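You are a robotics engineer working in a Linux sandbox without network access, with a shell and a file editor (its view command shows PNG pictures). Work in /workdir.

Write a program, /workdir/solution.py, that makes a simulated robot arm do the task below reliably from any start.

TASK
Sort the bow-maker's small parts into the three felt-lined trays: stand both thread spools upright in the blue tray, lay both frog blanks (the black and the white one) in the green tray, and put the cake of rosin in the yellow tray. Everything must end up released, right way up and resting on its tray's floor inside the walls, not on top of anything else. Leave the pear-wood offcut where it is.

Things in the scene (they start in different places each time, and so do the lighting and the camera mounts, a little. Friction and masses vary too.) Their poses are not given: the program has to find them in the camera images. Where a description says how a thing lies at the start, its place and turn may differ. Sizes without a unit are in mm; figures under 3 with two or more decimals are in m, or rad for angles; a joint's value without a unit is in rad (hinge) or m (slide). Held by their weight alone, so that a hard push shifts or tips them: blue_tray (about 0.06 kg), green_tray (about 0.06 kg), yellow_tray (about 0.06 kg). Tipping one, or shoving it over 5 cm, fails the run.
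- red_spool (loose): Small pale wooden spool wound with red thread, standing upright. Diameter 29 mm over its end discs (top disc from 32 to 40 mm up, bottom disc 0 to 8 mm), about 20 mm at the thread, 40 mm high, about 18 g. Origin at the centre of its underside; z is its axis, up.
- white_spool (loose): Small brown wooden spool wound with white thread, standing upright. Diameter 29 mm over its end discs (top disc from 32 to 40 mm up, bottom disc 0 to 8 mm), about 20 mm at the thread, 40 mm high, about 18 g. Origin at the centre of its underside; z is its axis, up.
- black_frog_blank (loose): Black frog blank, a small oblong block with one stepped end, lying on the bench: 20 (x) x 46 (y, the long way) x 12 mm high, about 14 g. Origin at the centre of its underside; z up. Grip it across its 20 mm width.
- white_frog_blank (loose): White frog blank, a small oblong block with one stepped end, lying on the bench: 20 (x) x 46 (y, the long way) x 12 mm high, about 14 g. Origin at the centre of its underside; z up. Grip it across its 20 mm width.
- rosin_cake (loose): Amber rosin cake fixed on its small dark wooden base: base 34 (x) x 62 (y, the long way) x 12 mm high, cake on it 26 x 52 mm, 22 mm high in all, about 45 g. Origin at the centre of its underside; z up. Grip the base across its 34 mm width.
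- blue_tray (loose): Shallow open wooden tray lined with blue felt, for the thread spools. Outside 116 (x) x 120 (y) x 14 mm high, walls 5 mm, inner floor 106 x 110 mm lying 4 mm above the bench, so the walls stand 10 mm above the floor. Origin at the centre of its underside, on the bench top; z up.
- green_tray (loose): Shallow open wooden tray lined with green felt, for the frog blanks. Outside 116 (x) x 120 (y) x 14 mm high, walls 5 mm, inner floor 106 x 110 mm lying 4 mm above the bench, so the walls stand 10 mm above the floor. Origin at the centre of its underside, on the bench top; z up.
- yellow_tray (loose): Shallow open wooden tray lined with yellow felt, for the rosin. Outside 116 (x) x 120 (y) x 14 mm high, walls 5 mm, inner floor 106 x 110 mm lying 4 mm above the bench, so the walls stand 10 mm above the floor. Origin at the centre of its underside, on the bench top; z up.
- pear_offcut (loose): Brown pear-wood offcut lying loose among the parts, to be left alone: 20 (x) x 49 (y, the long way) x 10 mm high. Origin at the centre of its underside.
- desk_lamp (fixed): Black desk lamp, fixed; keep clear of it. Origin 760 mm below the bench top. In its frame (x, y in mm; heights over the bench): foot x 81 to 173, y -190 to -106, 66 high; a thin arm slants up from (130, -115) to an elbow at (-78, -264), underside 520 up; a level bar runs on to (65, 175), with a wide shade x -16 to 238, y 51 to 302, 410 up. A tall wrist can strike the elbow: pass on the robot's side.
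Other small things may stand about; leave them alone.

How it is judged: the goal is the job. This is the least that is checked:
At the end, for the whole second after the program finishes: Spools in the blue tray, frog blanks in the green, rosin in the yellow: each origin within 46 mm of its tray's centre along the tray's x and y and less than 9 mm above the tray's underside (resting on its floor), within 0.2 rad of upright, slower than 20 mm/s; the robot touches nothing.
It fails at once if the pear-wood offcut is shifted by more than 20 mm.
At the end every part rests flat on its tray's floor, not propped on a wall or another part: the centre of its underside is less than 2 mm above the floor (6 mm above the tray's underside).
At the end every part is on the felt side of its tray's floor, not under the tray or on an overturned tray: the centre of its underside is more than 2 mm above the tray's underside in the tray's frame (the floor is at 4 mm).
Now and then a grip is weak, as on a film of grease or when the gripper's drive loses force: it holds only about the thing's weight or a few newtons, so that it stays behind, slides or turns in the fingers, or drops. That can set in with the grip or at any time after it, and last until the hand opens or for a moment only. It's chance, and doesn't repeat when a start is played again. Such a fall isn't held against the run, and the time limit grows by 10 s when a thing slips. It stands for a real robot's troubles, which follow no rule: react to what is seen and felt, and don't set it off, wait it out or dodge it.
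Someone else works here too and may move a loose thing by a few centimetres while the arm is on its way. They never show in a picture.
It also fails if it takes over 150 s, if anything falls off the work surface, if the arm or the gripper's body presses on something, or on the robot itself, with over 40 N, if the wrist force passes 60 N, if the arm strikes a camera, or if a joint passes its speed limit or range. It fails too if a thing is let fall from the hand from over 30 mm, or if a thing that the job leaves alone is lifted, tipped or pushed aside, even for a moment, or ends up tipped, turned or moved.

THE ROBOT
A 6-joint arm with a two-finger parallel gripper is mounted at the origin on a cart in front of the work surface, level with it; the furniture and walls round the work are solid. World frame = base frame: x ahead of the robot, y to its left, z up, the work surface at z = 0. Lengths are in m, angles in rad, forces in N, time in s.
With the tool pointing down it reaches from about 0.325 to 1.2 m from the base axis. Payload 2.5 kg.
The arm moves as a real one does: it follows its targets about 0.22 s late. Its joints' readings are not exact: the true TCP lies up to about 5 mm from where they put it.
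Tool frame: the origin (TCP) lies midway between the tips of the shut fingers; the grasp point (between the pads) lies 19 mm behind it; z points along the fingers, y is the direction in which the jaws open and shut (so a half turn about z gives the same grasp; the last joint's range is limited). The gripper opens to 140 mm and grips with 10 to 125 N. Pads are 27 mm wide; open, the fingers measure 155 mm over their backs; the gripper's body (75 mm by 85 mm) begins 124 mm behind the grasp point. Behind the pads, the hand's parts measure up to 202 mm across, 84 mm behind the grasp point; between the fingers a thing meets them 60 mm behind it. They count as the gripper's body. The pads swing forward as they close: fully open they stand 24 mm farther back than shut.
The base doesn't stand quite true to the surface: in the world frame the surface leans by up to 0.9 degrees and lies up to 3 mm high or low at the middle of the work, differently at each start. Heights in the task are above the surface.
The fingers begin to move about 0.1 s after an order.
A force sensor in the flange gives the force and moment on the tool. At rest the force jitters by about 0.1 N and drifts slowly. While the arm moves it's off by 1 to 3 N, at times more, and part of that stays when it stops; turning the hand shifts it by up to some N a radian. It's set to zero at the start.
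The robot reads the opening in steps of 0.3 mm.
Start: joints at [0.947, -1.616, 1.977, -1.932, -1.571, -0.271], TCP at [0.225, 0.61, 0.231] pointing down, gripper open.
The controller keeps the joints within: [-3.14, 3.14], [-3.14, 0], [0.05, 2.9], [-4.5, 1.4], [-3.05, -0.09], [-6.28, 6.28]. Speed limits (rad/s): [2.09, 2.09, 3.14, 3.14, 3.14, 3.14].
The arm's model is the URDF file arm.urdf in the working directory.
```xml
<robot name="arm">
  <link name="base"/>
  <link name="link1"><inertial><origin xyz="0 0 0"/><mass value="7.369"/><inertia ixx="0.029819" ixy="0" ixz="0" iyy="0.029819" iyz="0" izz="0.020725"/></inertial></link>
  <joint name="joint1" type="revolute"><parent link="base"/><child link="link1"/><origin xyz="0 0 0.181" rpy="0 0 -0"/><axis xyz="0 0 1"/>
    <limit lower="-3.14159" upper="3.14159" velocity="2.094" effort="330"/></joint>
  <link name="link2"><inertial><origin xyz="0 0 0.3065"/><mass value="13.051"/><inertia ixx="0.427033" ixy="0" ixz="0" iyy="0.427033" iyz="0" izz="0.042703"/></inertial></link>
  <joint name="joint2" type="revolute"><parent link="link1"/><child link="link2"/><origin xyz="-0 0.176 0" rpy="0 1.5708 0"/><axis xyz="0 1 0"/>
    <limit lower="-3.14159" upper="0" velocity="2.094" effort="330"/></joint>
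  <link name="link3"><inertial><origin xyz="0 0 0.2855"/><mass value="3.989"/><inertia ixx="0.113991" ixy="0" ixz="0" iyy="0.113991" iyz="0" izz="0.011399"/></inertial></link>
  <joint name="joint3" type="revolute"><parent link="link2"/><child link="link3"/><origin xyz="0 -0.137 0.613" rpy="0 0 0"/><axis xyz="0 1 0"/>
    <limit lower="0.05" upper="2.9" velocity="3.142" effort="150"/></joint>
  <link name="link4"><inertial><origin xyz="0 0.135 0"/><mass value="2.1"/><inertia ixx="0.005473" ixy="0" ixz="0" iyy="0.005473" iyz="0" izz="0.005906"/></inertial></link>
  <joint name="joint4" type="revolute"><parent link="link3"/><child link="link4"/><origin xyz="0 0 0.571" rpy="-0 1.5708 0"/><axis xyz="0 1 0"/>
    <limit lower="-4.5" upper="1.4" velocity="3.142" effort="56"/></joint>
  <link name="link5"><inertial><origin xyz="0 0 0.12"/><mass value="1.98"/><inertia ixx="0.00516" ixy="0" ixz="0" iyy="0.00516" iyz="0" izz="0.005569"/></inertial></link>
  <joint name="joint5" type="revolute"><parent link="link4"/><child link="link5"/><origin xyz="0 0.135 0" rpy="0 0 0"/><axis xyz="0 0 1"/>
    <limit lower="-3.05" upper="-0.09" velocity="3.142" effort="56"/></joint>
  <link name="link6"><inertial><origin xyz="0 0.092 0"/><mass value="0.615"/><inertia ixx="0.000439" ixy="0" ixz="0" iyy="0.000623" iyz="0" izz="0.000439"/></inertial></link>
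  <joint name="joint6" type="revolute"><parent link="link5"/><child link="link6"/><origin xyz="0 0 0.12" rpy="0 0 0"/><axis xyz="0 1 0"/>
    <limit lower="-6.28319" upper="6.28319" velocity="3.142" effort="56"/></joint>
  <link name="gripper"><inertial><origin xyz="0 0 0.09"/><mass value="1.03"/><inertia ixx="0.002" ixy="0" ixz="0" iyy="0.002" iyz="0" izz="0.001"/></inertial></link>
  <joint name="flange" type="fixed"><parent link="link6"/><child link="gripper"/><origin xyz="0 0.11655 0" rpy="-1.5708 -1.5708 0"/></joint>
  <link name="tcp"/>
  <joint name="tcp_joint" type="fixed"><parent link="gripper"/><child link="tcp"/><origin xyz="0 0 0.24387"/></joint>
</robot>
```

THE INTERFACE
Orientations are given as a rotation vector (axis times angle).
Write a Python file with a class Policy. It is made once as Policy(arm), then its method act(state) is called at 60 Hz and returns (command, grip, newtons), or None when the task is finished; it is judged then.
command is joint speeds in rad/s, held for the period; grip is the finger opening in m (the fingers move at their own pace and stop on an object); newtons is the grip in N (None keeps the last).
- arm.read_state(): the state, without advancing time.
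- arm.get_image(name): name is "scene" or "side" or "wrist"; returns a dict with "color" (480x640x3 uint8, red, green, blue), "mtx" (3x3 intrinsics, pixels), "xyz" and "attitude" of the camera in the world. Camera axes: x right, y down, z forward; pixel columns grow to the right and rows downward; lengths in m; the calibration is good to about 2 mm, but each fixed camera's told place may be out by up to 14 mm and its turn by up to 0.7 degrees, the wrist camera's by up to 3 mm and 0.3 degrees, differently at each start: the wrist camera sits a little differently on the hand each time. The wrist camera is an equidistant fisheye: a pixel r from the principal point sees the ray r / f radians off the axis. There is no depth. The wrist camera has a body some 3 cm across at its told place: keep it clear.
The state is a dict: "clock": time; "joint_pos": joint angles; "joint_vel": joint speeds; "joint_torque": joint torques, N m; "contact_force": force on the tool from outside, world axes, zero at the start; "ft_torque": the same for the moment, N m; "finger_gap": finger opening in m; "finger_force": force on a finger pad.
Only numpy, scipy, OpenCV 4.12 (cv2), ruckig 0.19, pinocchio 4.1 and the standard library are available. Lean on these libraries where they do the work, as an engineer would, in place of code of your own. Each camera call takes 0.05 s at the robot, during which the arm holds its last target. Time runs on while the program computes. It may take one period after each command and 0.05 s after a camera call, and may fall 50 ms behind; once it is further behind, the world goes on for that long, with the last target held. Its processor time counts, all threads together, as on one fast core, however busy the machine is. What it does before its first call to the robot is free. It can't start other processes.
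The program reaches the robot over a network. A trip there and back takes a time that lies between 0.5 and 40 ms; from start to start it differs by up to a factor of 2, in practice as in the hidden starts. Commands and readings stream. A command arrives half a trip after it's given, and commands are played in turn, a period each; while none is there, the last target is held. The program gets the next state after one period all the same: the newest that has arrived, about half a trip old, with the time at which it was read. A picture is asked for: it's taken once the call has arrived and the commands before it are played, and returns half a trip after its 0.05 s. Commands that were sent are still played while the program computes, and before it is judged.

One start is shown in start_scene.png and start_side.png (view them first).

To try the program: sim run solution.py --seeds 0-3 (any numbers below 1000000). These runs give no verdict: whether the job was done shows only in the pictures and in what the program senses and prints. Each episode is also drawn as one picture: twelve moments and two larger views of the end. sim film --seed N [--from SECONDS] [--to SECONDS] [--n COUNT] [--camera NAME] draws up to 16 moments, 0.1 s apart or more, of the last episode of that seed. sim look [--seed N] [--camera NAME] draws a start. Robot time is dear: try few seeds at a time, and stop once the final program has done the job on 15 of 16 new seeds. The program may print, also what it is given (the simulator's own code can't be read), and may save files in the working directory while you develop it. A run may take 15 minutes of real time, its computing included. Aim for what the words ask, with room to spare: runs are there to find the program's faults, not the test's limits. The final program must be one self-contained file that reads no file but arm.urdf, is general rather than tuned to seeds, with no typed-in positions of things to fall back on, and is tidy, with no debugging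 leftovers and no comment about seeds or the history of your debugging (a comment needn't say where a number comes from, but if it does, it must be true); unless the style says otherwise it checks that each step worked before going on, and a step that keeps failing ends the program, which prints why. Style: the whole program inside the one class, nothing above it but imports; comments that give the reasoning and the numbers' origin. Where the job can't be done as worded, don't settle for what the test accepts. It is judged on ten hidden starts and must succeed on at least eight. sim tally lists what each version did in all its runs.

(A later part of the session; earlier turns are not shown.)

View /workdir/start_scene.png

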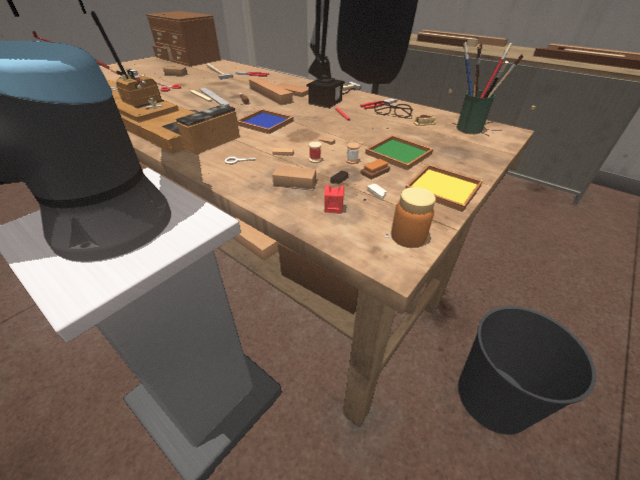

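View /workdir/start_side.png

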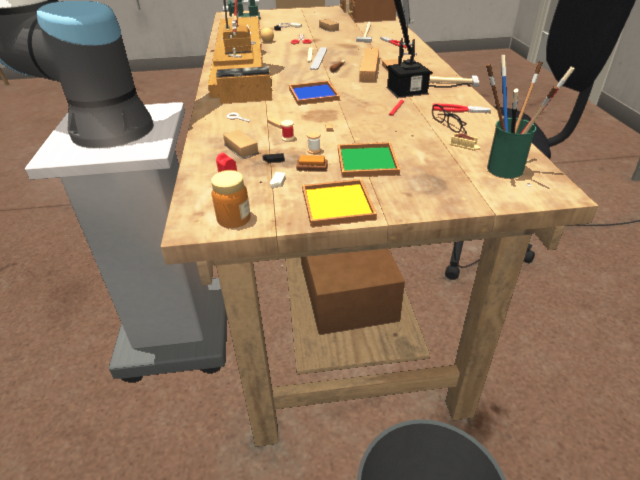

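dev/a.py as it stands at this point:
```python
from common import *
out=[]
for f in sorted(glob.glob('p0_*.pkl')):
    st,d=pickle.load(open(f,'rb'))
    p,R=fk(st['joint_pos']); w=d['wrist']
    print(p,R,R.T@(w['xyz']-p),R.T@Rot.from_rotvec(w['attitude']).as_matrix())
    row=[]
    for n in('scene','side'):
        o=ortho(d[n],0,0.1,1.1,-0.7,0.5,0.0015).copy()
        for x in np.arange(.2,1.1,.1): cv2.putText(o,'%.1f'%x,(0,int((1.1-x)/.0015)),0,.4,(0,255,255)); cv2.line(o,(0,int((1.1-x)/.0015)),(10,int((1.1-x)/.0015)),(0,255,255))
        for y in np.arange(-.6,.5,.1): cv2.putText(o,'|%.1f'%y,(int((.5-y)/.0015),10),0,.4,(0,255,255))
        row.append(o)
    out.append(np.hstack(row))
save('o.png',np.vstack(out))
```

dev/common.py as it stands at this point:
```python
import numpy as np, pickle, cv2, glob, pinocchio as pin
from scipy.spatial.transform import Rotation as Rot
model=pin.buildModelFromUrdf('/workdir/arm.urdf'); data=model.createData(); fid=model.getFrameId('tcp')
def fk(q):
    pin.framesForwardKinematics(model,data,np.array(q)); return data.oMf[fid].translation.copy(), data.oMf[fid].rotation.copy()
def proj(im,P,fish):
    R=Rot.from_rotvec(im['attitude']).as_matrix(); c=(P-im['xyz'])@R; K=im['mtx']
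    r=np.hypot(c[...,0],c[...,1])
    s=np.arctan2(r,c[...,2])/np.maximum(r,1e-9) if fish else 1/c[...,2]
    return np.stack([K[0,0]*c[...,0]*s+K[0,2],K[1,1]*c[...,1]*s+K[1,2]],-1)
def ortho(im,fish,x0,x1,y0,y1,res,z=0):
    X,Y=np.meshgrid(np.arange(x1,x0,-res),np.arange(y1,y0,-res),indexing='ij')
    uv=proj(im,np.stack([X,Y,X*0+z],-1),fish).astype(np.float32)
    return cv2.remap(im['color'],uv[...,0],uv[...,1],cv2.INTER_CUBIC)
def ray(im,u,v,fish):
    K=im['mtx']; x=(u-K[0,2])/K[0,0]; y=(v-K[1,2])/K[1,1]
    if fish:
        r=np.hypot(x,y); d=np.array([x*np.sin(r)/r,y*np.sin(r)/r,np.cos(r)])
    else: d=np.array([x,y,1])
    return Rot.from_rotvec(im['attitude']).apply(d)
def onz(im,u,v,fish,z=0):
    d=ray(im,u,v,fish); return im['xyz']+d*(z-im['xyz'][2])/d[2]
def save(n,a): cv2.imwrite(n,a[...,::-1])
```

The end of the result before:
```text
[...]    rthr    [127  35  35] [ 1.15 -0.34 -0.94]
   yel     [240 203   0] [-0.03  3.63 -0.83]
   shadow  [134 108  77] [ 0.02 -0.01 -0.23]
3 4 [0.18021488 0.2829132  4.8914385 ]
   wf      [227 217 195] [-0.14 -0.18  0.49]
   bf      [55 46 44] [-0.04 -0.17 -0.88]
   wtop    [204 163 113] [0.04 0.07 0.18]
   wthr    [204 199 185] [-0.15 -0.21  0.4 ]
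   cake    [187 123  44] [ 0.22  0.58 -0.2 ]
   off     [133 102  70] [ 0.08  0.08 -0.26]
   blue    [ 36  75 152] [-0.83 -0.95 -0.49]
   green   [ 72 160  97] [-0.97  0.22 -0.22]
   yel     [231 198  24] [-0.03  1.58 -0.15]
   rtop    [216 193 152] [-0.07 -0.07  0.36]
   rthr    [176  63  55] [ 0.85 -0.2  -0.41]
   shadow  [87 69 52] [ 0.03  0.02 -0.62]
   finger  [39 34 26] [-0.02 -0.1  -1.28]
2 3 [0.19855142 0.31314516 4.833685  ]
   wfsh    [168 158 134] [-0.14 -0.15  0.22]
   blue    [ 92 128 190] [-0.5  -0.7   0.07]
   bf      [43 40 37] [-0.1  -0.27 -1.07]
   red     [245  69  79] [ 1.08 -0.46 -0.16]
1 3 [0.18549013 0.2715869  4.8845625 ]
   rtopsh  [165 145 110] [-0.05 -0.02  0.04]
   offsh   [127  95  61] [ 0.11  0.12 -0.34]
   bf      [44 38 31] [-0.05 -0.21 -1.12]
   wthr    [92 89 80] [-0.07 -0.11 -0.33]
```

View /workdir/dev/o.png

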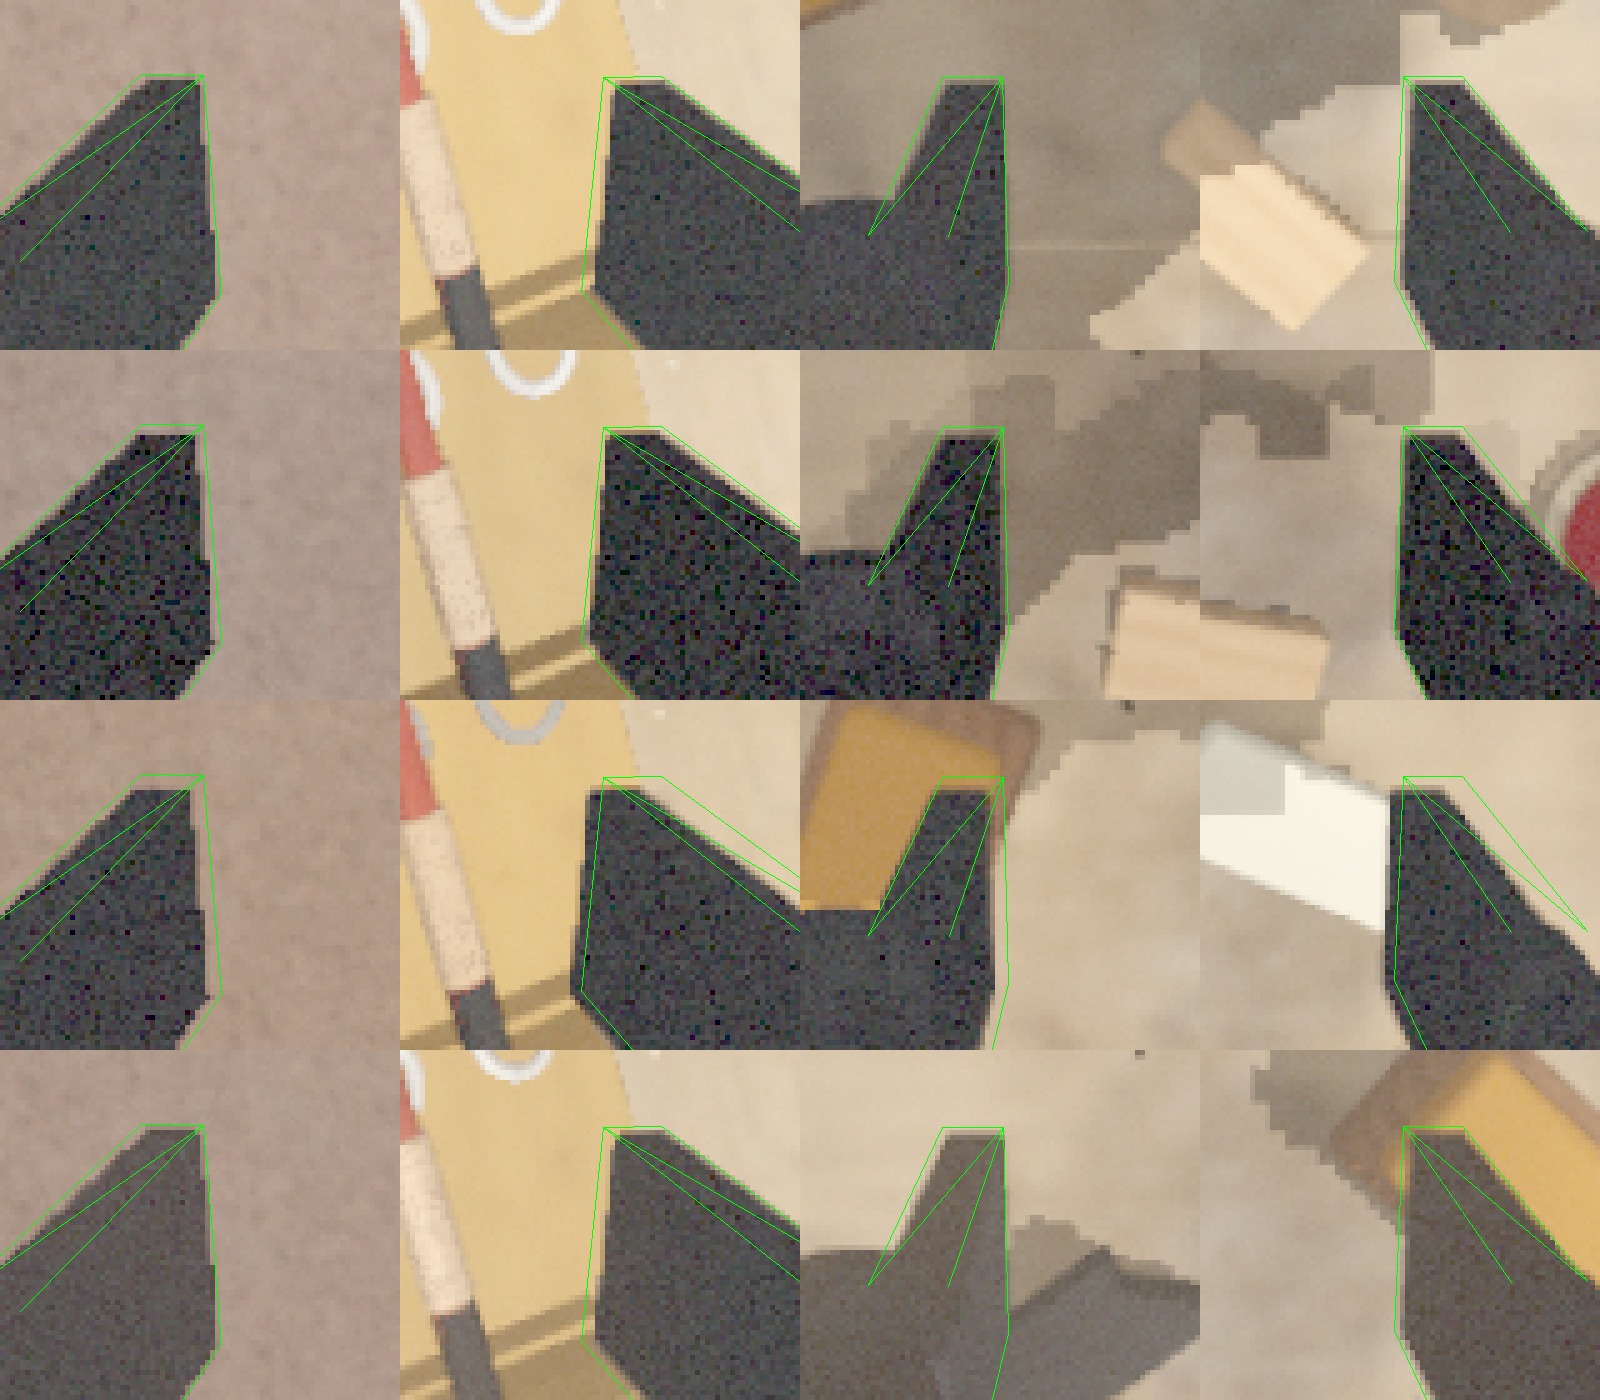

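```bash
cd /workdir; cat > solution.py <<'E'
import itertools
from types import SimpleNamespace

import cv2
import numpy as np
import pinocchio as pin
import ruckig
from scipy import ndimage, optimize


class Policy:
    """Sorts the bow-maker's parts into their trays.

    The wrist camera finds things by fitting their known shapes to the picture,
    and the force sensor finds the height of the bench. Each part is looked at
    just before it is gripped, each tray just before a part goes in, and each
    part again after release; whatever is not right is fetched again.

    The job is a generator that yields one joint target per period. A hand pose
    is (x, y, z, yaw, pitch): yaw is the heading of the tool's x axis (the
    camera's side), pitch tips the fingers from the vertical towards that side.
    A thing's pose is (x, y, heading of its long axis). Units: m, rad, s, N.
    """

    DT = 1 / 60

    # Tall parts go first, so that the flat ones can be carried low.
    TRAY_OF = {"red spool": "blue tray", "white spool": "blue tray",
               "rosin": "yellow tray",
               "black frog": "green tray", "white frog": "green tray"}
    TRAYS = ("blue tray", "green tray", "yellow tray")

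    # From the task's description.
    FLOOR, WALL_TOP = 0.004, 0.014
    PAD_WIDTH, PAD_THICKNESS = 0.027, 0.0075

    # The spools (40 mm) are the tallest things in the work area. Hovering only
    # 20 mm over them keeps the wrist below the lamp's level bar.
    HOVER = 0.060
    # Fingertip height in a grip: 8.5 mm of a 12 mm block is between the pads,
    # and the block meets the tray's floor well before the fingertips could.
    TIP_HEIGHT = 0.0035
    # Over 25 times the heaviest part's weight, yet so light that a part which
    # lands early slides up between the pads and does not overload the wrist.
    GRIP_FORCE = 12.0
    # The arm is stiff and late: a touch at 4 mm/s was measured to peak at 28 N.
    TOUCH_SPEED = 0.0035
    # Wide enough to see, between the fingers, where the fingers will land.
    LOOK_GAP = 0.072
    LAMP_MARGIN = 0.025
    TRIES = 5

    # Viewpoints on the robot's side of the lamp, swept from left to right.
    SURVEY = ((0.45, 0.15, 0.23, 0.1, 0.42),
              (0.42, -0.09, 0.17, 0.0, 0.15),
              (0.43, -0.29, 0.17, 0.0, 0.15))

    # The clutter map: 2 mm cells over the bench in front of the robot.
    MAP_CORNER, MAP_CELL, MAP_SIZE = np.array([0.24, -0.54]), 0.002, (280, 420)

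    def __init__(self, arm):
        cv2.setNumThreads(1)
        self.arm = arm
        self.model = pin.buildModelFromUrdf("arm.urdf")
        self.data = self.model.createData()
        self.tcp = self.model.getFrameId("tcp")
        self.shapes = self.make_shapes()
        self.things = {}
        self.handled = set()
        self.clutter = np.zeros(self.MAP_SIZE, np.float32)
        self.cells = self.MAP_CORNER + self.MAP_CELL * np.moveaxis(np.indices(self.MAP_SIZE), 0, -1)
        self.camera_shift = np.zeros(3)
        # The bench as a plane (height, slope in x, slope in y) about the middle
        # of the work. 2.5 sigma covers the task's 3 + 5 mm and 0.9 degrees.
        self.middle = np.zeros(2)
        self.plane = np.zeros(3)
        self.plane_cov = np.diag([0.0035, 0.008, 0.008]) ** 2
        self.state = self.q = self.pose = None
        self.gap = 0.14
        self.steps = self.job()

    def act(self, state):
        self.state = state
        if self.q is None:
            self.q = np.array(state["joint_pos"])
            hand = self.forward(self.q)
            self.pose = np.r_[hand.translation, np.arctan2(hand.rotation[1, 0], hand.rotation[0, 0]), 0.0]
        try:
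            q = next(self.steps)
        except StopIteration:
            return None
        except RuntimeError as why:
            self.say(f"giving up: {why}")
            return None
        speeds, self.q = (q - self.q) / self.DT, q
        return speeds, self.gap, self.GRIP_FORCE

    def say(self, text):
        print(f"{self.state['clock']:6.1f} s  {text}")

    # ---------------------------------------------------------------- shapes

    @staticmethod
    def box(length, width, bottom, top):
        """Corners and edge midpoints, since the fisheye bends long edges."""
        return np.array([(i * length / 2, j * width / 2, z) for z in (bottom, top)
                         for i in (-1, 0, 1) for j in (-1, 0, 1) if i or j])

    @staticmethod
    def drum(diameter, bottom, top):
        turn = np.linspace(0, 2 * np.pi, 20, endpoint=False)
        return np.array([(diameter / 2 * np.cos(a), diameter / 2 * np.sin(a), z)
                         for z in (bottom, top) for a in turn])

    def make_shapes(self):
        """For each thing, the ways it may lie; the first is the right way up.

        A shape is a list of coloured convex solids. The first solid has the
        key colour, by which the thing is picked out of a picture.
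        """
        def shape(size, *solids, round=False, lying=False):
            return SimpleNamespace(size=np.array(size), solids=solids, round=round, lying=lying)

        box, drum = self.box, self.drum
        shapes = {}
        for name, thread, wood in (("red spool", "red", "pale"), ("white spool", "white", "wood")):
            # In pictures the thread looks fuller than its stated 20 mm.
            solids = [(thread, drum(0.026, 0.005, 0.035)),
                      (wood, drum(0.029, 0.0, 0.005)), (wood, drum(0.029, 0.035, 0.040))]
            fallen = [(colour, points[:, ::-1] + (-0.020, 0, 0.0145)) for colour, points in solids]
            shapes[name] = [shape((0.029, 0.029, 0.040), *solids, round=True),
                            shape((0.040, 0.029, 0.029), *fallen, lying=True)]
        for colour in ("black", "white"):
            shapes[colour + " frog"] = [shape((0.046, 0.020, 0.012), (colour, box(0.046, 0.020, 0, 0.012)))]
        shapes["rosin"] = [shape((0.062, 0.034, 0.022), ("amber", box(0.052, 0.026, 0.012, 0.022)),
                                 ("brown", box(0.062, 0.034, 0, 0.012)))]
        # The walls hide part of the felt. What shows is centred on a plane
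        # halfway up them. A tray is taken as square, the mean of its sides.
        for name in self.TRAYS:
            shapes[name] = [shape((0.118, 0.118, self.WALL_TOP),
                                  (name.split()[0], box(0.108, 0.108, 0.009, 0.009)),
                                  ("brown", box(0.118, 0.118, 0, self.WALL_TOP)))]
        # The lamp about the centre of its foot: its arm's root, elbow and bar's end.
        self.lamp_line = np.array([(0.003, 0.033, 0.09), (-0.205, -0.116, 0.535), (-0.062, 0.323, 0.535)])
        root, elbow = self.lamp_line[:2]
        section = box(0.016, 0.016, 0, 0)
        shapes["lamp"] = [shape((0.092, 0.084, 0.066), ("black", box(0.092, 0.084, 0, 0.066)),
                                ("black", np.vstack([section + root, section + root + 0.3 * (elbow - root)])))]
        return shapes

    @staticmethod
    def spin(angle):
        c, s = np.cos(angle), np.sin(angle)
        return np.array([[c, -s], [s, c]])

    @staticmethod
    def wrap(angle, period):
        return (angle + period / 2) % period - period / 2

    def to_world(self, points, pose, base):
        return np.column_stack([points[:, :2] @ self.spin(pose[2]).T + pose[:2], points[:, 2] + base])

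    def outside_by(self, thing, points):
        """Signed distance of points on the bench from a thing's outline."""
        local = (points - thing.pose[:2]) @ self.spin(thing.pose[2])
        if thing.shape.round:
            return np.linalg.norm(local, axis=-1) - thing.shape.size[0] / 2
        over = np.abs(local) - thing.shape.size[:2] / 2
        return np.linalg.norm(np.maximum(over, 0), axis=-1) + np.minimum(over.max(axis=-1), 0)

    def room(self, points, but):
        """Distance of points from the nearest tray wall or part, save one."""
        least = np.full(points.shape[:-1], np.inf)
        for name, thing in self.things.items():
            if name != but:
                distance = self.outside_by(thing, points)
                if name in self.TRAYS:
                    distance = np.abs(distance + 0.0025) - 0.0025
                least = np.minimum(least, distance)
        return least

    def outline(self, shape):
        if shape.round:
            return self.drum(shape.size[0], 0, 0)[:20, :2]
        return self.box(*shape.size[:2], 0, 0)[:8, :2]

    def pad_prints(self, gap):
        """Points covering both fingertips, in the hand's level frame."""
        return np.array([(x, side * (gap / 2 + y)) for side in (-1, 1)
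                         for x in np.linspace(-0.5, 0.5, 5) * self.PAD_WIDTH
                         for y in (0, self.PAD_THICKNESS)])

    @staticmethod
    def pad_setback(gap):
        """How far behind the TCP the tips stand: a 100 mm link, angled so as to
        give the task's 24 mm at the full 140 mm opening."""
        return 0.1 * (np.cos(0.049) - np.sqrt(1 - (gap / 0.2 - 0.049) ** 2))

    # ----------------------------------------------------------------- bench

    def bench(self, xy):
        return self.plane @ np.r_[1, xy - self.middle]

    def bench_doubt(self, xy):
        """How far the bench may lie from where it is believed to be."""
        row = np.r_[1, xy - self.middle]
        return 2.5 * np.sqrt(row @ self.plane_cov @ row) + 0.0007

    def ground(self, xy):
        """Height of what a part would rest on: the bench or a tray's floor."""
        in_tray = any(self.outside_by(self.things[name], xy) < 0 for name in self.TRAYS if name in self.things)
        return self.bench(xy) + self.FLOOR * in_tray

    def note_touch(self, xy, height):
        """Kalman update of the plane, unless something else was touched."""
        surprise = height - self.ground(xy)
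        if abs(surprise) < self.bench_doubt(xy) + 0.001:
            row = np.r_[1, xy - self.middle]
            gain = self.plane_cov @ row / (row @ self.plane_cov @ row + 0.0005 ** 2)
            self.plane += gain * surprise
            self.plane_cov -= np.outer(gain, row @ self.plane_cov)

    # ---------------------------------------------------------------- vision

    @staticmethod
    def project(view, points):
        ray = (points - view.origin) @ view.axes
        off_axis = np.hypot(ray[..., 0], ray[..., 1]) + 1e-9
        scale = np.arctan2(off_axis, ray[..., 2]) / off_axis
        return ray[..., :2] * scale[..., None] * view.focal + view.centre

    @staticmethod
    def back_project(view, pixels, height):
        flat = (pixels - view.centre) / view.focal
        angle = np.linalg.norm(flat, axis=-1, keepdims=True)
        ray = np.concatenate([flat * np.sinc(angle / np.pi), np.cos(angle)], axis=-1) @ view.axes.T
        return view.origin[:2] + ray[..., :2] * (height - view.origin[2]) / np.minimum(ray[..., 2:], -1e-3)

    @staticmethod
    def fill(canvas, pixels, value):
        hull = cv2.convexHull(np.round(pixels * 16).astype(np.int32))
        cv2.fillConvexPoly(canvas, hull, value, shift=4)

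    def make_view(self, image):
        hand = self.forward(self.state["joint_pos"]).copy()
        matrix = image["mtx"]
        view = SimpleNamespace(origin=image["xyz"] + hand.rotation @ self.camera_shift,
                               axes=pin.exp3(np.array(image["attitude"])),
                               focal=np.diag(matrix)[:2], centre=matrix[:2, 2],
                               hand=hand, gap=self.state["finger_gap"])
        # Adding 8 levels keeps the noise of near-black pixels out of the ratios.
        view.log = np.log(cv2.GaussianBlur(image["color"].astype(np.float32), (0, 0), 0.8) + 8)
        return view

    def hand_pixels(self, view, points):
        return self.project(view, np.array(points) @ view.hand.rotation.T + view.hand.translation)

    def align_camera(self, view):
        """The camera sits up to 3 mm from its told place. Shift it until the
        edges of the black fingertips fall where they are known to be."""
        half, tip, front = view.gap / 2, -self.pad_setback(view.gap), self.PAD_WIDTH / 2
        dark, light = [], []
        for side, t in itertools.product((-1, 1), np.linspace(0.15, 0.85, 8)):
            along = front * (2 * t - 1)
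            across = side * (half + t * self.PAD_THICKNESS)
            dark += [(along, side * (half + 0.0007), tip), (front - 0.0007, across, tip)]
            light += [(along, side * (half - 0.0007), tip), (front + 0.0007, across, tip)]
        brightness = view.log.mean(axis=-1)

        def contrast(shift):
            inner, outer = (ndimage.map_coordinates(brightness, self.hand_pixels(view, edge - shift).T[::-1], order=1)
                            for edge in (np.array(dark), np.array(light)))
            return (inner - outer).mean()

        shift, score, *_ = optimize.brute(contrast, [(-0.004, 0.004)] * 3, Ns=7, full_output=True, finish=lambda f, x, args:
                                          optimize.minimize(f, x, method="Nelder-Mead", options=dict(
                                              initial_simplex=x + 0.0007 * np.eye(4, 3), xatol=1e-4, fatol=1)))
        if score > -0.2 or np.abs(shift).max() > 0.006:
            raise RuntimeError("the fingertips are not where the wrist camera should see them")
        self.camera_shift = shift

    def classify(self, view):
        """Gives the view a 0..1 map per colour, and a mask of what the hand hides.

        Ratios of the channels hardly change in shadow, and taking them relative
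        to the bench removes the light's tint. The bounds lie between the values
        measured on each material under several lightings.
        """
        red, green, blue = cv2.split(view.log)
        u, v, light = red - green, green - blue, (red + green + blue) / 3
        sample = np.stack([plane[:260:4, ::4].ravel() for plane in (u, v, light)], axis=1)
        bench = np.median(sample, axis=0)
        for spread in (0.12, 0.06):
            bench = np.median(sample[np.abs(sample - bench)[:, :2].max(axis=1) < spread], axis=0)
        u, v, light = u - bench[0], v - bench[1], light - bench[2]
        warm = u + v

        def ramp(x, zero, one):
            return np.clip((x - zero) / (one - zero), 0, 1)

        greyish = ramp(warm, -0.85, -0.65) * ramp(u, -0.42, -0.30) * ramp(u, 0.25, 0.10)
        view.maps = {
            "blue": ramp(v, -0.35, -0.50) * ramp(u, -0.22, -0.36),
            "green": ramp(v, -0.20, -0.05) * ramp(u, -0.32, -0.50),
            "yellow": ramp(v, 0.25, 0.45) * ramp(u, 0.11, 0.05) * ramp(u, -0.40, -0.25),
            "amber": ramp(v, 0.22, 0.40) * ramp(u, 0.07, 0.14),
            "brown": ramp(warm, 0.10, 0.24) * ramp(v, 0.50, 0.30) * ramp(u, 0.0, 0.08),
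            "red": ramp(u, 0.30, 0.55) * ramp(v, 0.15, 0.0),
            "white": ramp(warm, -0.15, -0.27) * ramp(light, -0.90, -0.70) * greyish,
            "black": np.maximum(ramp(warm, -0.06, -0.16) * ramp(light, -0.55, -0.80), ramp(light, -1.2, -1.5)) * greyish,
            "pale": ramp(warm, 0.0, -0.09) * ramp(light, -0.90, -0.70) * greyish,
            "wood": ramp(warm, 0.0, 0.09) * ramp(warm, 0.40, 0.25)}
        # The bench's stains reach a warmth of 0.08, loose bits of wood 0.12.
        view.odd = np.maximum(ramp(cv2.GaussianBlur(warm, (0, 0), 1.2), 0.06, 0.11), ramp(warm, -0.14, -0.24))

        # Boxes a little larger than the pads and the links behind them.
        hidden = np.zeros(u.shape, np.uint8)
        hidden[385:] = 1
        half, tip = view.gap / 2, -self.pad_setback(view.gap)
        pad = [(y, z) for y in (half - 0.0015, half + 0.0095) for z in (tip + 0.001, tip - 0.06)]
        links = [(half, tip - 0.045), (half + 0.040, tip - 0.050), (0.085, -0.125), (0.008, -0.125)]
        for side, (depth, profile) in itertools.product((-1, 1), ((0.0155, pad), (0.021, links))):
            self.fill(hidden, self.hand_pixels(view, [(x, side * y, z) for x in (-depth, depth) for y, z in profile]), 1)
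        view.seen = (1 - hidden).astype(np.float32)
        return view

    def draw(self, view, shape, pose, base, canvas, corner=(0, 0)):
        """Paints each solid's number, from 1, with the nearer solids on top."""
        solids = [self.to_world(points, pose, base) for _, points in shape.solids]
        order = range(len(solids) - 1, -1, -1)
        if len(solids) > 2:
            order = np.argsort([-np.linalg.norm(points.mean(axis=0) - view.origin) for points in solids])
        for i in order:
            self.fill(canvas, self.project(view, solids[i]) - corner, int(i) + 1)
        return canvas

    def fit(self, view, shape, guess):
        """Moves a shape from a guess until it best covers its own colours."""
        base = self.ground(guess[:2])
        pixels = self.project(view, self.to_world(np.vstack([points for _, points in shape.solids]), guess, base))
        low = np.maximum(pixels.min(axis=0).astype(int) - 26, 0)
        high = np.minimum(pixels.max(axis=0).astype(int) + 26, view.seen.shape[::-1])
        if (high - low).min() < 26:
            return None
        window = np.s_[low[1]:high[1], low[0]:high[0]]
        seen = view.seen[window]
        maps = [view.maps[colour][window] * seen for colour, _ in shape.solids]
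        gains = [2 * colour - seen for colour in maps]
        # Steps of 3 mm, at the shape's rim too; a round shape has no heading.
        steps = np.diag([0.003, 0.003, 0.006 / shape.size[0]])[:2 if shape.round else 3]

        def labels(x):
            return self.draw(view, shape, guess + x @ steps, base, np.zeros(seen.shape, np.uint8), low)

        def loss(x):
            drawn = labels(x)
            return -sum(gain[drawn == i + 1].sum() for i, gain in enumerate(gains))

        n = len(steps)
        best = optimize.minimize(loss, np.zeros(n), method="Nelder-Mead", options=dict(
            initial_simplex=np.eye(n + 1, n) - 0.3, xatol=0.1, fatol=np.inf, maxfev=100))

        # Quality: the overlap of the key colour with where it should show, times
        # the share of the shape that is in sight, times the match of all colours.
        drawn = labels(best.x)
        key, whole = drawn == 1, drawn > 0
        if seen[key].sum() < 20:
            return None
        around = cv2.dilate(whole.astype(np.uint8), np.ones((13, 13), np.uint8)) > (key if shape.lying else whole)
        overlap = maps[0][key].sum() / (seen[key].sum() + maps[0][around].sum())
        inside = ((pixels > -2) & (pixels < np.add(view.seen.shape[::-1], 2))).all(axis=1).mean()
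        match = 0.5 - 0.5 * best.fun / seen[whole].sum()
        return SimpleNamespace(shape=shape, pose=guess + best.x @ steps, score=-best.fun,
                               quality=overlap * np.sqrt(match), sight=inside * seen[whole].mean())

    def blobs(self, view, name):
        """Rough poses of the patches of a thing's key colour that have a likely size."""
        shape = self.shapes[name][0]
        colour, points = shape.solids[0]
        mask = (view.maps[colour] * view.seen > 0.5).astype(np.uint8)
        # The lamp's foot is freed of its arm by a coarser opening.
        mask = cv2.morphologyEx(mask, cv2.MORPH_OPEN, np.ones((25, 25) if name == "lamp" else (3, 3), np.uint8))
        expected = np.prod(np.ptp(points, axis=0)[:2])
        for contour in cv2.findContours(mask, cv2.RETR_EXTERNAL, cv2.CHAIN_APPROX_SIMPLE)[0]:
            edge = self.back_project(view, contour[:, 0], points[:, 2].mean())
            centre, (a, b), degrees = cv2.minAreaRect(edge.astype(np.float32))
            # Of an upright spool's thread only a crescent may show.
            if (0.06 if shape.round else 0.4) < a * b / expected < 3.5 and 0.3 < np.hypot(*centre) < 0.95:
                yield np.r_[centre, np.radians(degrees) + (a < b) * np.pi / 2]

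    def detect(self, view, name, near=None, within=np.inf):
        """The best fit of a thing in a view, or None."""
        upright, *fallen = self.shapes[name]
        fits = []
        for guess in self.blobs(view, name):
            if near is not None and np.linalg.norm(guess[:2] - near) > within:
                continue
            starts = [(upright, guess)]
            if upright.round:
                # The crescent lies on the camera's side of the spool's axis.
                away = guess[:2] - view.origin[:2]
                starts = [(upright, guess + np.r_[0.007 * away / np.linalg.norm(away), 0])]
            if name == "lamp":
                starts = [(upright, guess + (0, 0, k * np.pi / 2)) for k in range(4)]
            if name in self.handled:
                starts += [(shape, guess + (0, 0, k * np.pi / 4)) for shape in fallen for k in range(4)]
            tried = [fit for fit in (self.fit(view, *start) for start in starts) if fit]
            if tried:
                fits.append(max(tried, key=lambda fit: fit.score))
        return max((fit for fit in fits if fit.quality > 0.5 and fit.sight > 0.5),
                   key=lambda fit: fit.quality * fit.sight, default=None)

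    def map_clutter(self, view):
        """Records what is neither bench nor a known thing: the offcut and the like."""
        known = np.zeros(view.seen.shape, np.uint8)
        for thing in self.things.values():
            self.draw(view, thing.shape, thing.pose, self.ground(thing.pose[:2]), known)
        usable = view.seen * (cv2.dilate(known, np.ones((9, 9), np.uint8)) == 0)
        points = np.dstack([self.cells, np.full(self.MAP_SIZE, self.plane[0] + 0.006)])
        pixels = self.project(view, points).astype(np.float32)
        odd, usable = (cv2.remap(layer, pixels, None, cv2.INTER_LINEAR) for layer in (view.odd, usable))
        # Only from a steep view, in which things hide little behind them.
        steep = np.linalg.norm(self.cells - view.origin[:2], axis=-1) < 0.7 * view.origin[2]
        self.clutter = np.where(steep & (usable > 0.99), odd, self.clutter)

    def clutter_at(self, points, blur):
        smooth = cv2.GaussianBlur(self.clutter, (0, 0), blur / self.MAP_CELL)
        cells = np.moveaxis((points - self.MAP_CORNER) / self.MAP_CELL, -1, 0)
        return ndimage.map_coordinates(smooth, cells, order=1, cval=1.0)

    def photograph(self):
        yield from self.settle(0.0015)
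        return self.make_view(self.arm.get_image("wrist"))

    def look(self, wanted, held=None):
        """Takes a picture, refreshes the wanted things and those close to the
        hand, and returns the names of the ones that were found."""
        view = self.classify((yield from self.photograph()))
        found = set()
        for name, thing in list(self.things.items()):
            close = self.outside_by(thing, self.pose[:2]) < 0.08
            if name != held and (name in wanted or close):
                # A thing may have been moved a few centimetres, or have rolled.
                fit = self.detect(view, name, thing.pose[:2], 0.12 if name in wanted else 0.05)
                if fit and (name in wanted or fit.sight > 0.8):
                    self.things[name] = fit
                    found.add(name)
        if not held:
            self.map_clutter(view)
        return found

    # ---------------------------------------------------------------- motion

    def forward(self, q):
        pin.framesForwardKinematics(self.model, self.data, np.asarray(q))
        return self.data.oMf[self.tcp]

    def inverse(self, pose, q):
        """Newton steps from q, which keep the arm in the posture it has."""
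        rotation = pin.rpy.rpyToMatrix(np.pi, -pose[4], pose[3])
        for _ in range(30):
            now = self.forward(q)
            error = np.r_[pose[:3] - now.translation, pin.log3(rotation @ now.rotation.T)]
            size = np.linalg.norm(error)
            if size < 1e-6:
                return q
            jacobian = pin.computeFrameJacobian(self.model, self.data, q, self.tcp, pin.LOCAL_WORLD_ALIGNED)
            q = q + np.linalg.solve(jacobian, error * min(1, 0.5 / size))
        raise RuntimeError(f"the hand cannot reach {np.round(pose, 3)}")

    def lamp_room(self, poses):
        """Least gap between the lamp's arm and balls enclosing the wrist, hand and camera."""
        least, q = np.inf, self.q
        for pose in poses:
            q = self.inverse(pose, q)
            hand = self.forward(q)
            wrist1, wrist2, wrist3 = (self.data.oMi[joint].translation for joint in (4, 5, 6))
            on_hand = np.array([(0.069, -0.010, -0.224), (0, 0, -0.28), (0, 0, -0.21),
                                (0, 0.04, -0.12), (0, -0.04, -0.12)])
            centres = np.vstack([wrist1, wrist2, wrist3, on_hand @ hand.rotation.T + hand.translation])
            radii = (0.07, 0.06, 0.06, 0.025, 0.05, 0.05, 0.05, 0.05)
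            # The lamp's arm is taken as 30 mm thick.
            gaps = np.linalg.norm(centres[:, None] - self.lamp, axis=-1).min(axis=1) - radii - 0.015
            least = min(least, gaps.min())
        return least

    @staticmethod
    def curve(start, end, bow, s):
        """Poses along a parabola whose middle lies `bow` off the straight line."""
        s = np.asarray(s)[..., None]
        return start + s * (end - start) + 4 * s * (1 - s) * np.r_[bow, np.zeros(5 - len(bow))]

    def command(self, pose):
        self.pose = np.array(pose, float)
        return self.inverse(self.pose, self.q)

    def move(self, end, speed=0.3, bow=(), stop=None):
        """A jerk-limited move. If stop() comes true it brakes and returns False."""
        start, end = self.pose.copy(), np.array(end, float)
        marks = self.curve(start, end, bow, np.linspace(0, 1, 11))
        # A radian of turn counts as 0.17 m, so 0.3 m/s allows 1.8 rad/s.
        length = 10 * np.linalg.norm(np.diff(marks, axis=0) * (1, 1, 1, 0.17, 0.3), axis=1).max()
        if length < 1e-5:
            return True
        timer, plan, step = ruckig.Ruckig(1, self.DT), ruckig.InputParameter(1), ruckig.OutputParameter(1)
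        plan.target_position = [length]
        plan.max_velocity, plan.max_acceleration, plan.max_jerk = [speed], [3.5 * speed], [30 * speed]
        whole, working = True, True
        while working:
            if whole and stop and stop():
                whole = False
                plan.control_interface = ruckig.ControlInterface.Velocity
                plan.max_acceleration, plan.max_jerk = [10 * speed], [150 * speed]
            if np.linalg.norm(self.state["contact_force"]) > 45:
                yield from self.recoil()
                raise RuntimeError("the hand ran into something")
            working = timer.update(plan, step) == ruckig.Result.Working
            step.pass_to_input(plan)
            yield self.command(self.curve(start, end, bow, min(step.new_position[0] / length, 1)))
        return whole

    def at_height(self, z):
        return np.r_[self.pose[:2], z, self.pose[3:]]

    def hand_position(self):
        return self.forward(self.state["joint_pos"]).translation.copy()

    def settle(self, tolerance):
        """Waits until the arm has caught up and the fingers have stopped."""
        gaps = []
        for _ in range(120):
            gaps.append(self.state["finger_gap"])
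            fingers = abs(gaps[-1] - self.gap) < 0.001 or (len(gaps) > 10 and abs(gaps[-1] - gaps[-11]) < 0.0005)
            caught_up = (np.linalg.norm(self.hand_position() - self.pose[:3]) < tolerance
                         and np.abs(self.state["joint_pos"] - self.q).max() < 8 * tolerance)
            if fingers and caught_up:
                return
            yield self.q

    def recoil(self):
        """The target runs ahead of the arm: pull it back to just above the arm."""
        start, end = self.pose.copy(), np.r_[self.hand_position() + (0, 0, 0.001), self.pose[3:]]
        count = max(2, int(np.linalg.norm(end - start) / 0.003))
        for pose in np.linspace(start, end, count + 1)[1:]:
            yield self.command(pose)

    def touch_down(self, lowest):
        """Creeps down to a contact and returns the TCP's height there, or None."""
        forces = []
        while self.pose[2] > lowest:
            # The sensor's offset wanders, so a contact is a rise over its recent level.
            forces.append(self.state["contact_force"][2])
            if forces[-1] - np.median(forces[-30:]) > 3.0 or forces[-1] > 12.0:
                height = self.hand_position()[2]
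                yield from self.recoil()
                return height
            yield self.command(self.at_height(self.pose[2] - self.TOUCH_SPEED * self.DT))
        return None

    def route(self, end, load=None):
        """The bow of a short way round the lamp, and how high a load must go on it.

        A load is kept off other things where it can be, as it might drop.
        """
        start, s = self.pose, np.linspace(0, 1, 25)
        span = end[:2] - start[:2]
        across = np.array([-span[1], span[0]]) / (np.linalg.norm(span) + 1e-9)
        options = []
        for offset in (0, 0.02, -0.02, 0.04, -0.04, 0.06, -0.06, 0.09, -0.09):
            poses = self.curve(start, end, offset * across, s)
            path = poses[:, :2]
            steps = np.linalg.norm(np.gradient(path, axis=0), axis=1)
            # Closer in than 0.38 m the arm nears the inner limit of its reach.
            cost, top = steps.sum() + 10 * max(0, 0.38 - np.linalg.norm(path, axis=1).min()), 0.0
            if load:
                clutter = self.clutter_at(path, 0.015)
                cost += 4 * steps @ clutter
                # Clutter of unknown height is given 35 mm.
                top = 0.035 * (clutter.max() > 0.12)
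                for name, thing in self.things.items():
                    if name not in (load, self.TRAY_OF[load]):
                        over = self.outside_by(thing, path) < 0.042
                        cost += 2 * steps @ over
                        top = max(top, thing.shape.size[2] * over.any())
            options.append((cost, offset * across, top, poses))
        best = None
        for _, bow, top, poses in sorted(options, key=lambda option: option[0]):
            room = self.lamp_room(poses[::2])
            if best is None or room > best[0]:
                best = room, bow, top
            if room > self.LAMP_MARGIN:
                break
        if best[0] < 0:
            raise RuntimeError("there is no way past the lamp")
        return best[1:]

    def hover_at(self, pose):
        """Takes the empty hand up, and over to above a pose."""
        end = np.r_[pose[:2], self.bench(pose[:2]) + self.HOVER, pose[3:]]
        if self.pose[2] < self.bench(self.pose[:2]) + self.HOVER - 0.005:
            yield from self.move(self.at_height(self.bench(self.pose[:2]) + self.HOVER), 0.15)
        self.gap = self.LOOK_GAP
        yield from self.move(end, bow=self.route(end)[0])

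    def first_clear_of_lamp(self, options):
        """The cheapest option whose hand pose clears the lamp, both low and hovering."""
        for option in sorted(options, key=lambda option: option.cost):
            x, y, _, yaw, pitch = option.hand
            poses = [np.array([x, y, self.bench(option.hand[:2]) + z, yaw, pitch]) for z in (0.005, self.HOVER)]
            if self.lamp_room(poses) > self.LAMP_MARGIN:
                return option
        raise RuntimeError("the lamp is in the way of every hand pose")

    # -------------------------------------------------------------- planning

    def plan_grip(self, name, keep_heading=False):
        """The grip whose fingers come down farthest from other things."""
        part = self.things[name]
        length, width = part.shape.size[:2]
        if part.shape.round:
            ways = [(yaw, 0.0, width, 0.0) for yaw in np.radians(np.arange(-130, 131, 10))]
        else:
            # Off-centre or lengthwise only where a neighbour is in the way.
            ways = [(self.wrap(part.pose[2] + k * np.pi / 2, 2 * np.pi), shift, (width, length)[k % 2],
                     0.6 * (k % 2) + 20 * abs(shift))
                    for k in range(4) for shift in ((0.0,) if k % 2 else (0.0, 0.005, -0.005, 0.010, -0.010))]
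        options = []
        for (yaw, shift, span, cost), slack in itertools.product(ways, (0.008, 0.006, 0.004)):
            turn = self.spin(yaw)
            xy = part.pose[:2] + turn @ (shift, 0)
            # With the camera outwards the jaws lie along the bench, clear of the
            # tall things at its near edge, and the hand turns least.
            cost += 0.08 * abs(yaw) + 40 * (0.008 - slack) + 0.15 * keep_heading * abs(yaw - self.pose[3])
            options.append(SimpleNamespace(hand=np.r_[xy, 0, yaw, 0], span=span, gap=span + 2 * slack, cost=cost,
                                           prints=xy + self.pad_prints(span + 2 * slack) @ turn.T))
        prints = np.array([option.prints for option in options])
        rooms, clutters = self.room(prints, name).min(axis=1), self.clutter_at(prints, 0.003).max(axis=1)
        for option, room, clutter in zip(options, rooms, clutters):
            option.cost += 70 * max(0, 0.010 - room) + 2 * (room < 0.002) + clutter
            option.blocked, option.doubtful = room < 0.002, room < 0.003 or clutter > 0.3
        return self.first_clear_of_lamp(options)

    def plan_slot(self, name, grip, keep_heading=False):
        """The place in the tray that leaves most room round the part and the fingers."""
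        tray, shape = self.things[self.TRAY_OF[name]], self.shapes[name][0]
        mate_to_come = any(other != name and goal == self.TRAY_OF[name] and not self.is_sorted(other)
                           for other, goal in self.TRAY_OF.items())
        offset, twist = grip.held[:2], grip.held[2]
        body = offset + self.outline(shape) @ self.spin(twist).T
        prints = np.vstack([body, self.pad_prints(grip.span + 0.012)])
        options = []
        for k, dx, dy in itertools.product(range(4), *[(0, 0.012, -0.012, 0.022, -0.022, 0.028, -0.028)] * 2):
            yaw = self.wrap(tray.pose[2] + k * np.pi / 2, 2 * np.pi)
            turn = self.spin(yaw)
            slot = turn @ (dx, dy)
            xy = tray.pose[:2] + slot - turn @ offset
            option = SimpleNamespace(hand=np.r_[xy, 0, yaw, 0], prints=xy + prints @ turn.T, room=np.inf,
                                     part=np.r_[tray.pose[:2] + slot, yaw + twist])
            if mate_to_come:
                mate = SimpleNamespace(shape=shape, pose=np.r_[tray.pose[:2] - slot, yaw + twist])
                option.room = self.outside_by(mate, option.prints).min()
            option.cost = 0.002 * abs(yaw) + 0.03 * np.hypot(dx, dy)
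            if keep_heading:
                option.cost += 0.002 * abs(yaw - self.pose[3]) + 0.1 * np.linalg.norm(xy - self.pose[:2])
            options.append(option)
        rooms = self.room(np.array([option.prints for option in options]), name).min(axis=1)
        for option, room in zip(options, rooms):
            option.cost -= min(room, option.room, 0.015)
            option.room = room
        return self.first_clear_of_lamp(options)

    def is_sorted(self, name):
        """Right way up, within the walls and clear of other parts, as last seen."""
        part, tray = self.things[name], self.things[self.TRAY_OF[name]]
        edge = part.pose[:2] + self.outline(part.shape) @ self.spin(part.pose[2]).T
        # A part may touch a wall; the 1 mm allows for the error of the fit.
        return (part.quality > 0 and not part.shape.lying and self.outside_by(tray, edge).max() < -0.004
                and self.room(edge, name).min() > -0.001)

    # --------------------------------------------------------------- the job

    def survey(self, viewpoints, names):
        """Looks from each viewpoint and returns the best sighting of each thing."""
        best, views = {}, []
        for viewpoint in viewpoints:
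            yield from self.move(viewpoint, 0.35)
            views.append(self.classify((yield from self.photograph())))
            for name in names:
                if name == "lamp" and name in best:
                    continue
                fit = self.detect(views[-1], name)
                if fit and (name not in best or fit.quality * fit.sight > best[name].quality * best[name].sight):
                    best[name] = fit
        return best, views

    def explore(self):
        self.align_camera((yield from self.photograph()))
        # Up over the jig beside the start, then round on the robot's side.
        yield from self.move(self.pose + (-0.02, -0.03, 0.07, 0, 0), 0.35)
        yield from self.move(self.SURVEY[0], 0.4, bow=(-0.02, -0.02, 0.035))
        names = ["lamp", *self.TRAYS, *self.TRAY_OF]
        self.things, views = yield from self.survey(self.SURVEY, names)
        missing = [name for name in names if name not in self.things]
        if missing:
            raise RuntimeError(f"cannot find: {', '.join(missing)}")
        corners = self.to_world(self.lamp_line, self.things.pop("lamp").pose, 0)
        self.lamp = np.vstack([np.linspace(a, b, 40) for a, b in zip(corners, corners[1:])])
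        self.middle = np.mean([thing.pose[:2] for thing in self.things.values()], axis=0)
        for view in views:
            self.map_clutter(view)
        yield from self.move(self.at_height(self.HOVER + 0.02))

    def search(self, name):
        """Looks over the whole work area for a part that was not where it was expected."""
        self.say(f"searching for the {name}")
        yield from self.overview([name])
        if self.things[name].quality == 0:
            raise RuntimeError(f"the {name} is lost")

    def overview(self, names):
        """Sights things anew from the survey's two right-hand viewpoints; any not seen get quality 0."""
        viewpoints = sorted(self.SURVEY[1:], key=lambda viewpoint: abs(viewpoint[1] - self.pose[1]))
        yield from self.hover_at(np.r_[viewpoints[0][:3], 0, 0])
        self.gap = 0.14
        seen, _ = yield from self.survey(viewpoints, names)
        for name in names:
            self.things[name].quality = 0
        self.things.update(seen)
        yield from self.move(self.at_height(self.HOVER + 0.02))

    def sight(self, name):
        """Hovers over a part until a fresh picture agrees with the planned grip."""
        grip = self.plan_grip(name)
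        for _ in range(4):
            yield from self.hover_at(grip.hand)
            if name not in (yield from self.look([name])):
                yield from self.search(name)
                grip = self.plan_grip(name)
                continue
            grip = self.plan_grip(name, keep_heading=True)
            if np.linalg.norm(grip.hand[:2] - self.pose[:2]) < 0.012 and abs(grip.hand[3] - self.pose[3]) < 0.4:
                return grip
        raise RuntimeError(f"no steady sight of the {name}")

    def holding(self, grip):
        return self.state["finger_gap"] > 0.55 * grip.span

    def pick(self, name, grip):
        """Feels for the ground on both sides of the part and grips just above it."""
        part, xy = self.things[name], grip.hand[:2]
        self.handled.add(name)
        self.gap = grip.gap
        yield from self.move(np.r_[xy, self.pose[2], grip.hand[3:]], 0.15)
        yield from self.settle(0.004)
        # Where a finger might land on something, creep from above it.
        ground = self.ground(xy) - self.pad_setback(grip.gap)
        doubt = self.bench_doubt(xy)
        yield from self.move(self.at_height(ground + doubt + self.WALL_TOP * grip.doubtful), 0.12)
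        yield from self.settle(0.0005)
        height = yield from self.touch_down(ground - doubt - 0.006)
        if height is None:
            raise RuntimeError(f"no bench felt beside the {name}")
        height += self.pad_setback(grip.gap)
        self.note_touch(xy, height)
        yield from self.move(self.at_height(height + self.TIP_HEIGHT - self.pad_setback(grip.span)), 0.05)
        self.gap = 0.0
        yield from self.settle(0.0005)
        grip.tip = height + self.TIP_HEIGHT - self.ground(xy) - self.pad_setback(grip.span)
        # The jaws centre the part across them and square it up.
        along = ((part.pose[:2] - xy) @ self.spin(grip.hand[3]))[0]
        twist = 0 if part.shape.round else np.pi / 2 * np.round((part.pose[2] - grip.hand[3]) / (np.pi / 2))
        grip.held = np.array([along, 0, twist])
        if abs(self.state["finger_gap"] - grip.span) > 0.004:
            self.say(f"the fingers closed to {1000 * self.state['finger_gap']:.0f} mm on the {name}")
            return False
        return True

    def carry(self, name, grip):
        """Takes the part to above its slot. Returns the slot, or None if it was lost."""
        def lost():
            return not self.holding(grip)

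        tray = self.TRAY_OF[name]
        slot = self.plan_slot(name, grip)
        for _ in range(3):
            # Low, so that a drop is short; yet even a part that has slid down to
            # the fingertips clears the tray's wall.
            end = np.r_[slot.hand[:2], self.bench(slot.hand[:2]) + self.HOVER, slot.hand[3:]]
            bow, top = self.route(end, name)
            height = max(self.WALL_TOP + self.things[name].shape.size[2] + 0.004, top + grip.tip + 0.008)
            end[2] = self.bench(end[:2]) + height + 0.5 * self.bench_doubt(end[:2])
            lifted = self.at_height(max(self.pose[2], self.bench(self.pose[:2]) + height))
            if not ((yield from self.move(lifted, 0.1, stop=lost)) and (yield from self.move(end, 0.2, bow, lost))):
                return None
            if tray not in (yield from self.look([tray], held=name)):
                raise RuntimeError(f"the {tray} is not in sight")
            slot = self.plan_slot(name, grip, keep_heading=True)
            if lost():
                return None
            if np.linalg.norm(slot.hand[:2] - self.pose[:2]) < 0.008 and abs(slot.hand[3] - self.pose[3]) < 0.2:
                return slot
        raise RuntimeError(f"no steady sight of the {tray}")

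    def put_down(self, name, grip, slot):
        """Lowers the part until the floor is felt. False if it was lost on the way."""
        xy = slot.hand[:2]
        rest, doubt = self.ground(xy) + grip.tip, self.bench_doubt(xy)
        yield from self.move(np.r_[xy, self.pose[2], slot.hand[3:]], 0.1)
        level = self.state["contact_force"][2]

        def landed():
            return self.state["contact_force"][2] - level > 7

        # A part that has slid down in the fingers lands during this approach.
        yield from self.move(self.at_height(rest + doubt), 0.07, stop=lambda: landed() or not self.holding(grip))
        yield from self.settle(0.0005)
        if not self.holding(grip):
            return False
        if landed():
            yield from self.recoil()
            return True
        height = yield from self.touch_down(rest - doubt - 0.006)
        if height is None:
            raise RuntimeError(f"no floor felt under the {name}")
        self.note_touch(xy, height - grip.tip)
        return True

    def sort(self, name, last_chance):
        """One try at a part, which ends with a look at where it has got to."""
        grip = yield from self.sight(name)
        if self.is_sorted(name):
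            return
        if grip.blocked and not last_chance:
            self.say(f"the {name} is hemmed in; it can wait")
            return
        if (yield from self.pick(name, grip)):
            slot = yield from self.carry(name, grip)
            if not (slot and (yield from self.put_down(name, grip, slot))):
                self.say(f"the {name} slipped from the fingers")
            self.things[name].pose = np.r_[self.hand_position()[:2], self.pose[3] + grip.held[2]]
        # Fingers that are empty stay shut until they are above everything.
        if self.holding(grip):
            self.gap = min(max(grip.span, self.state["finger_gap"]) + 0.012, 0.14)
            yield from self.settle(0.002)
        yield from self.hover_at(self.pose)
        if name not in (yield from self.look([name])):
            self.things[name].quality = 0
        self.say(f"the {name} is {'in' if self.is_sorted(name) else 'not yet in'} its tray")

    def job(self):
        yield from self.explore()
        tries = dict.fromkeys(self.TRAY_OF, 0)
        while True:
            todo = [name for name in self.TRAY_OF if not self.is_sorted(name)]
            if not todo:
                self.say("all five parts are in their trays")
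                return
            name = min(todo, key=tries.get)
            if tries[name] == self.TRIES:
                raise RuntimeError(f"the {name} is not in its tray after {self.TRIES} tries")
            tries[name] += 1
            yield from self.sort(name, last_chance=len(todo) == 1 or tries[name] > 1)
E
cat > dev/off.py <<'E'
import sys,os,time; sys.path.insert(0,'/workdir'); os.chdir('/workdir')
from common import *
from solution import Policy
def overlay(P,view,img,fits):
    a=img.copy(); a[view.seen==0]=a[view.seen==0]//2+np.uint8([60,0,60])
    a=cv2.resize(a,None,fx=1.5,fy=1.5)
    for n,f in fits.items():
        lab=P.draw(view,f.shape,f.pose,P.ground(f.pose[:2]),np.zeros((480,640),np.uint8))
        lab=cv2.resize(lab,None,fx=1.5,fy=1.5,interpolation=cv2.INTER_NEAREST_EXACT)
        a[(cv2.dilate(lab,np.ones((2,2)))!=cv2.erode(lab,np.ones((2,2))))]=(0,255,255)
        uv=P.project(view,np.r_[f.pose[:2],0])*1.5
        cv2.putText(a,'%s %.2f %.2f'%(n,f.quality,f.sight),(int(uv[0])-40,int(uv[1])+35),0,.4,(255,255,255))
    return a[:600]
if __name__=='__main__':
  rows=[]
  for f in sorted(glob.glob('dev/p[12]_*.pkl')):
    shots,log=pickle.load(open(f,'rb')); W=[(st,im) for n,st,im in shots if n=='wrist']
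    P=Policy(None); P.state=W[0][0]; t=time.time(); P.align_camera(P.make_view(W[0][1])); print(f,P.camera_shift*1e3,time.time()-t)
    row=[]
    for st,im in W[1:]:
        P.state=st; t=time.time(); v=P.classify(P.make_view(im)); t1=time.time()
        fits={n:P.detect(v,n) for n in P.shapes}; fits={n:f for n,f in fits.items() if f}
        print(' %.2f %.2f'%(t1-t,time.time()-t1),' | '.join('%s %.0f %.0f %.0f q%.2f'%(n[:1]+n.split()[-1][:2],*(f.pose[:2]*1e3),np.degrees(f.pose[2]),f.quality) for n,f in fits.items()))
        row.append(overlay(P,v,im['color'],fits))
    rows.append(row)
  save('dev/o.png',np.vstack([np.hstack([r[1],r[3]]) for r in rows]))
E
python3 dev/off.py
```

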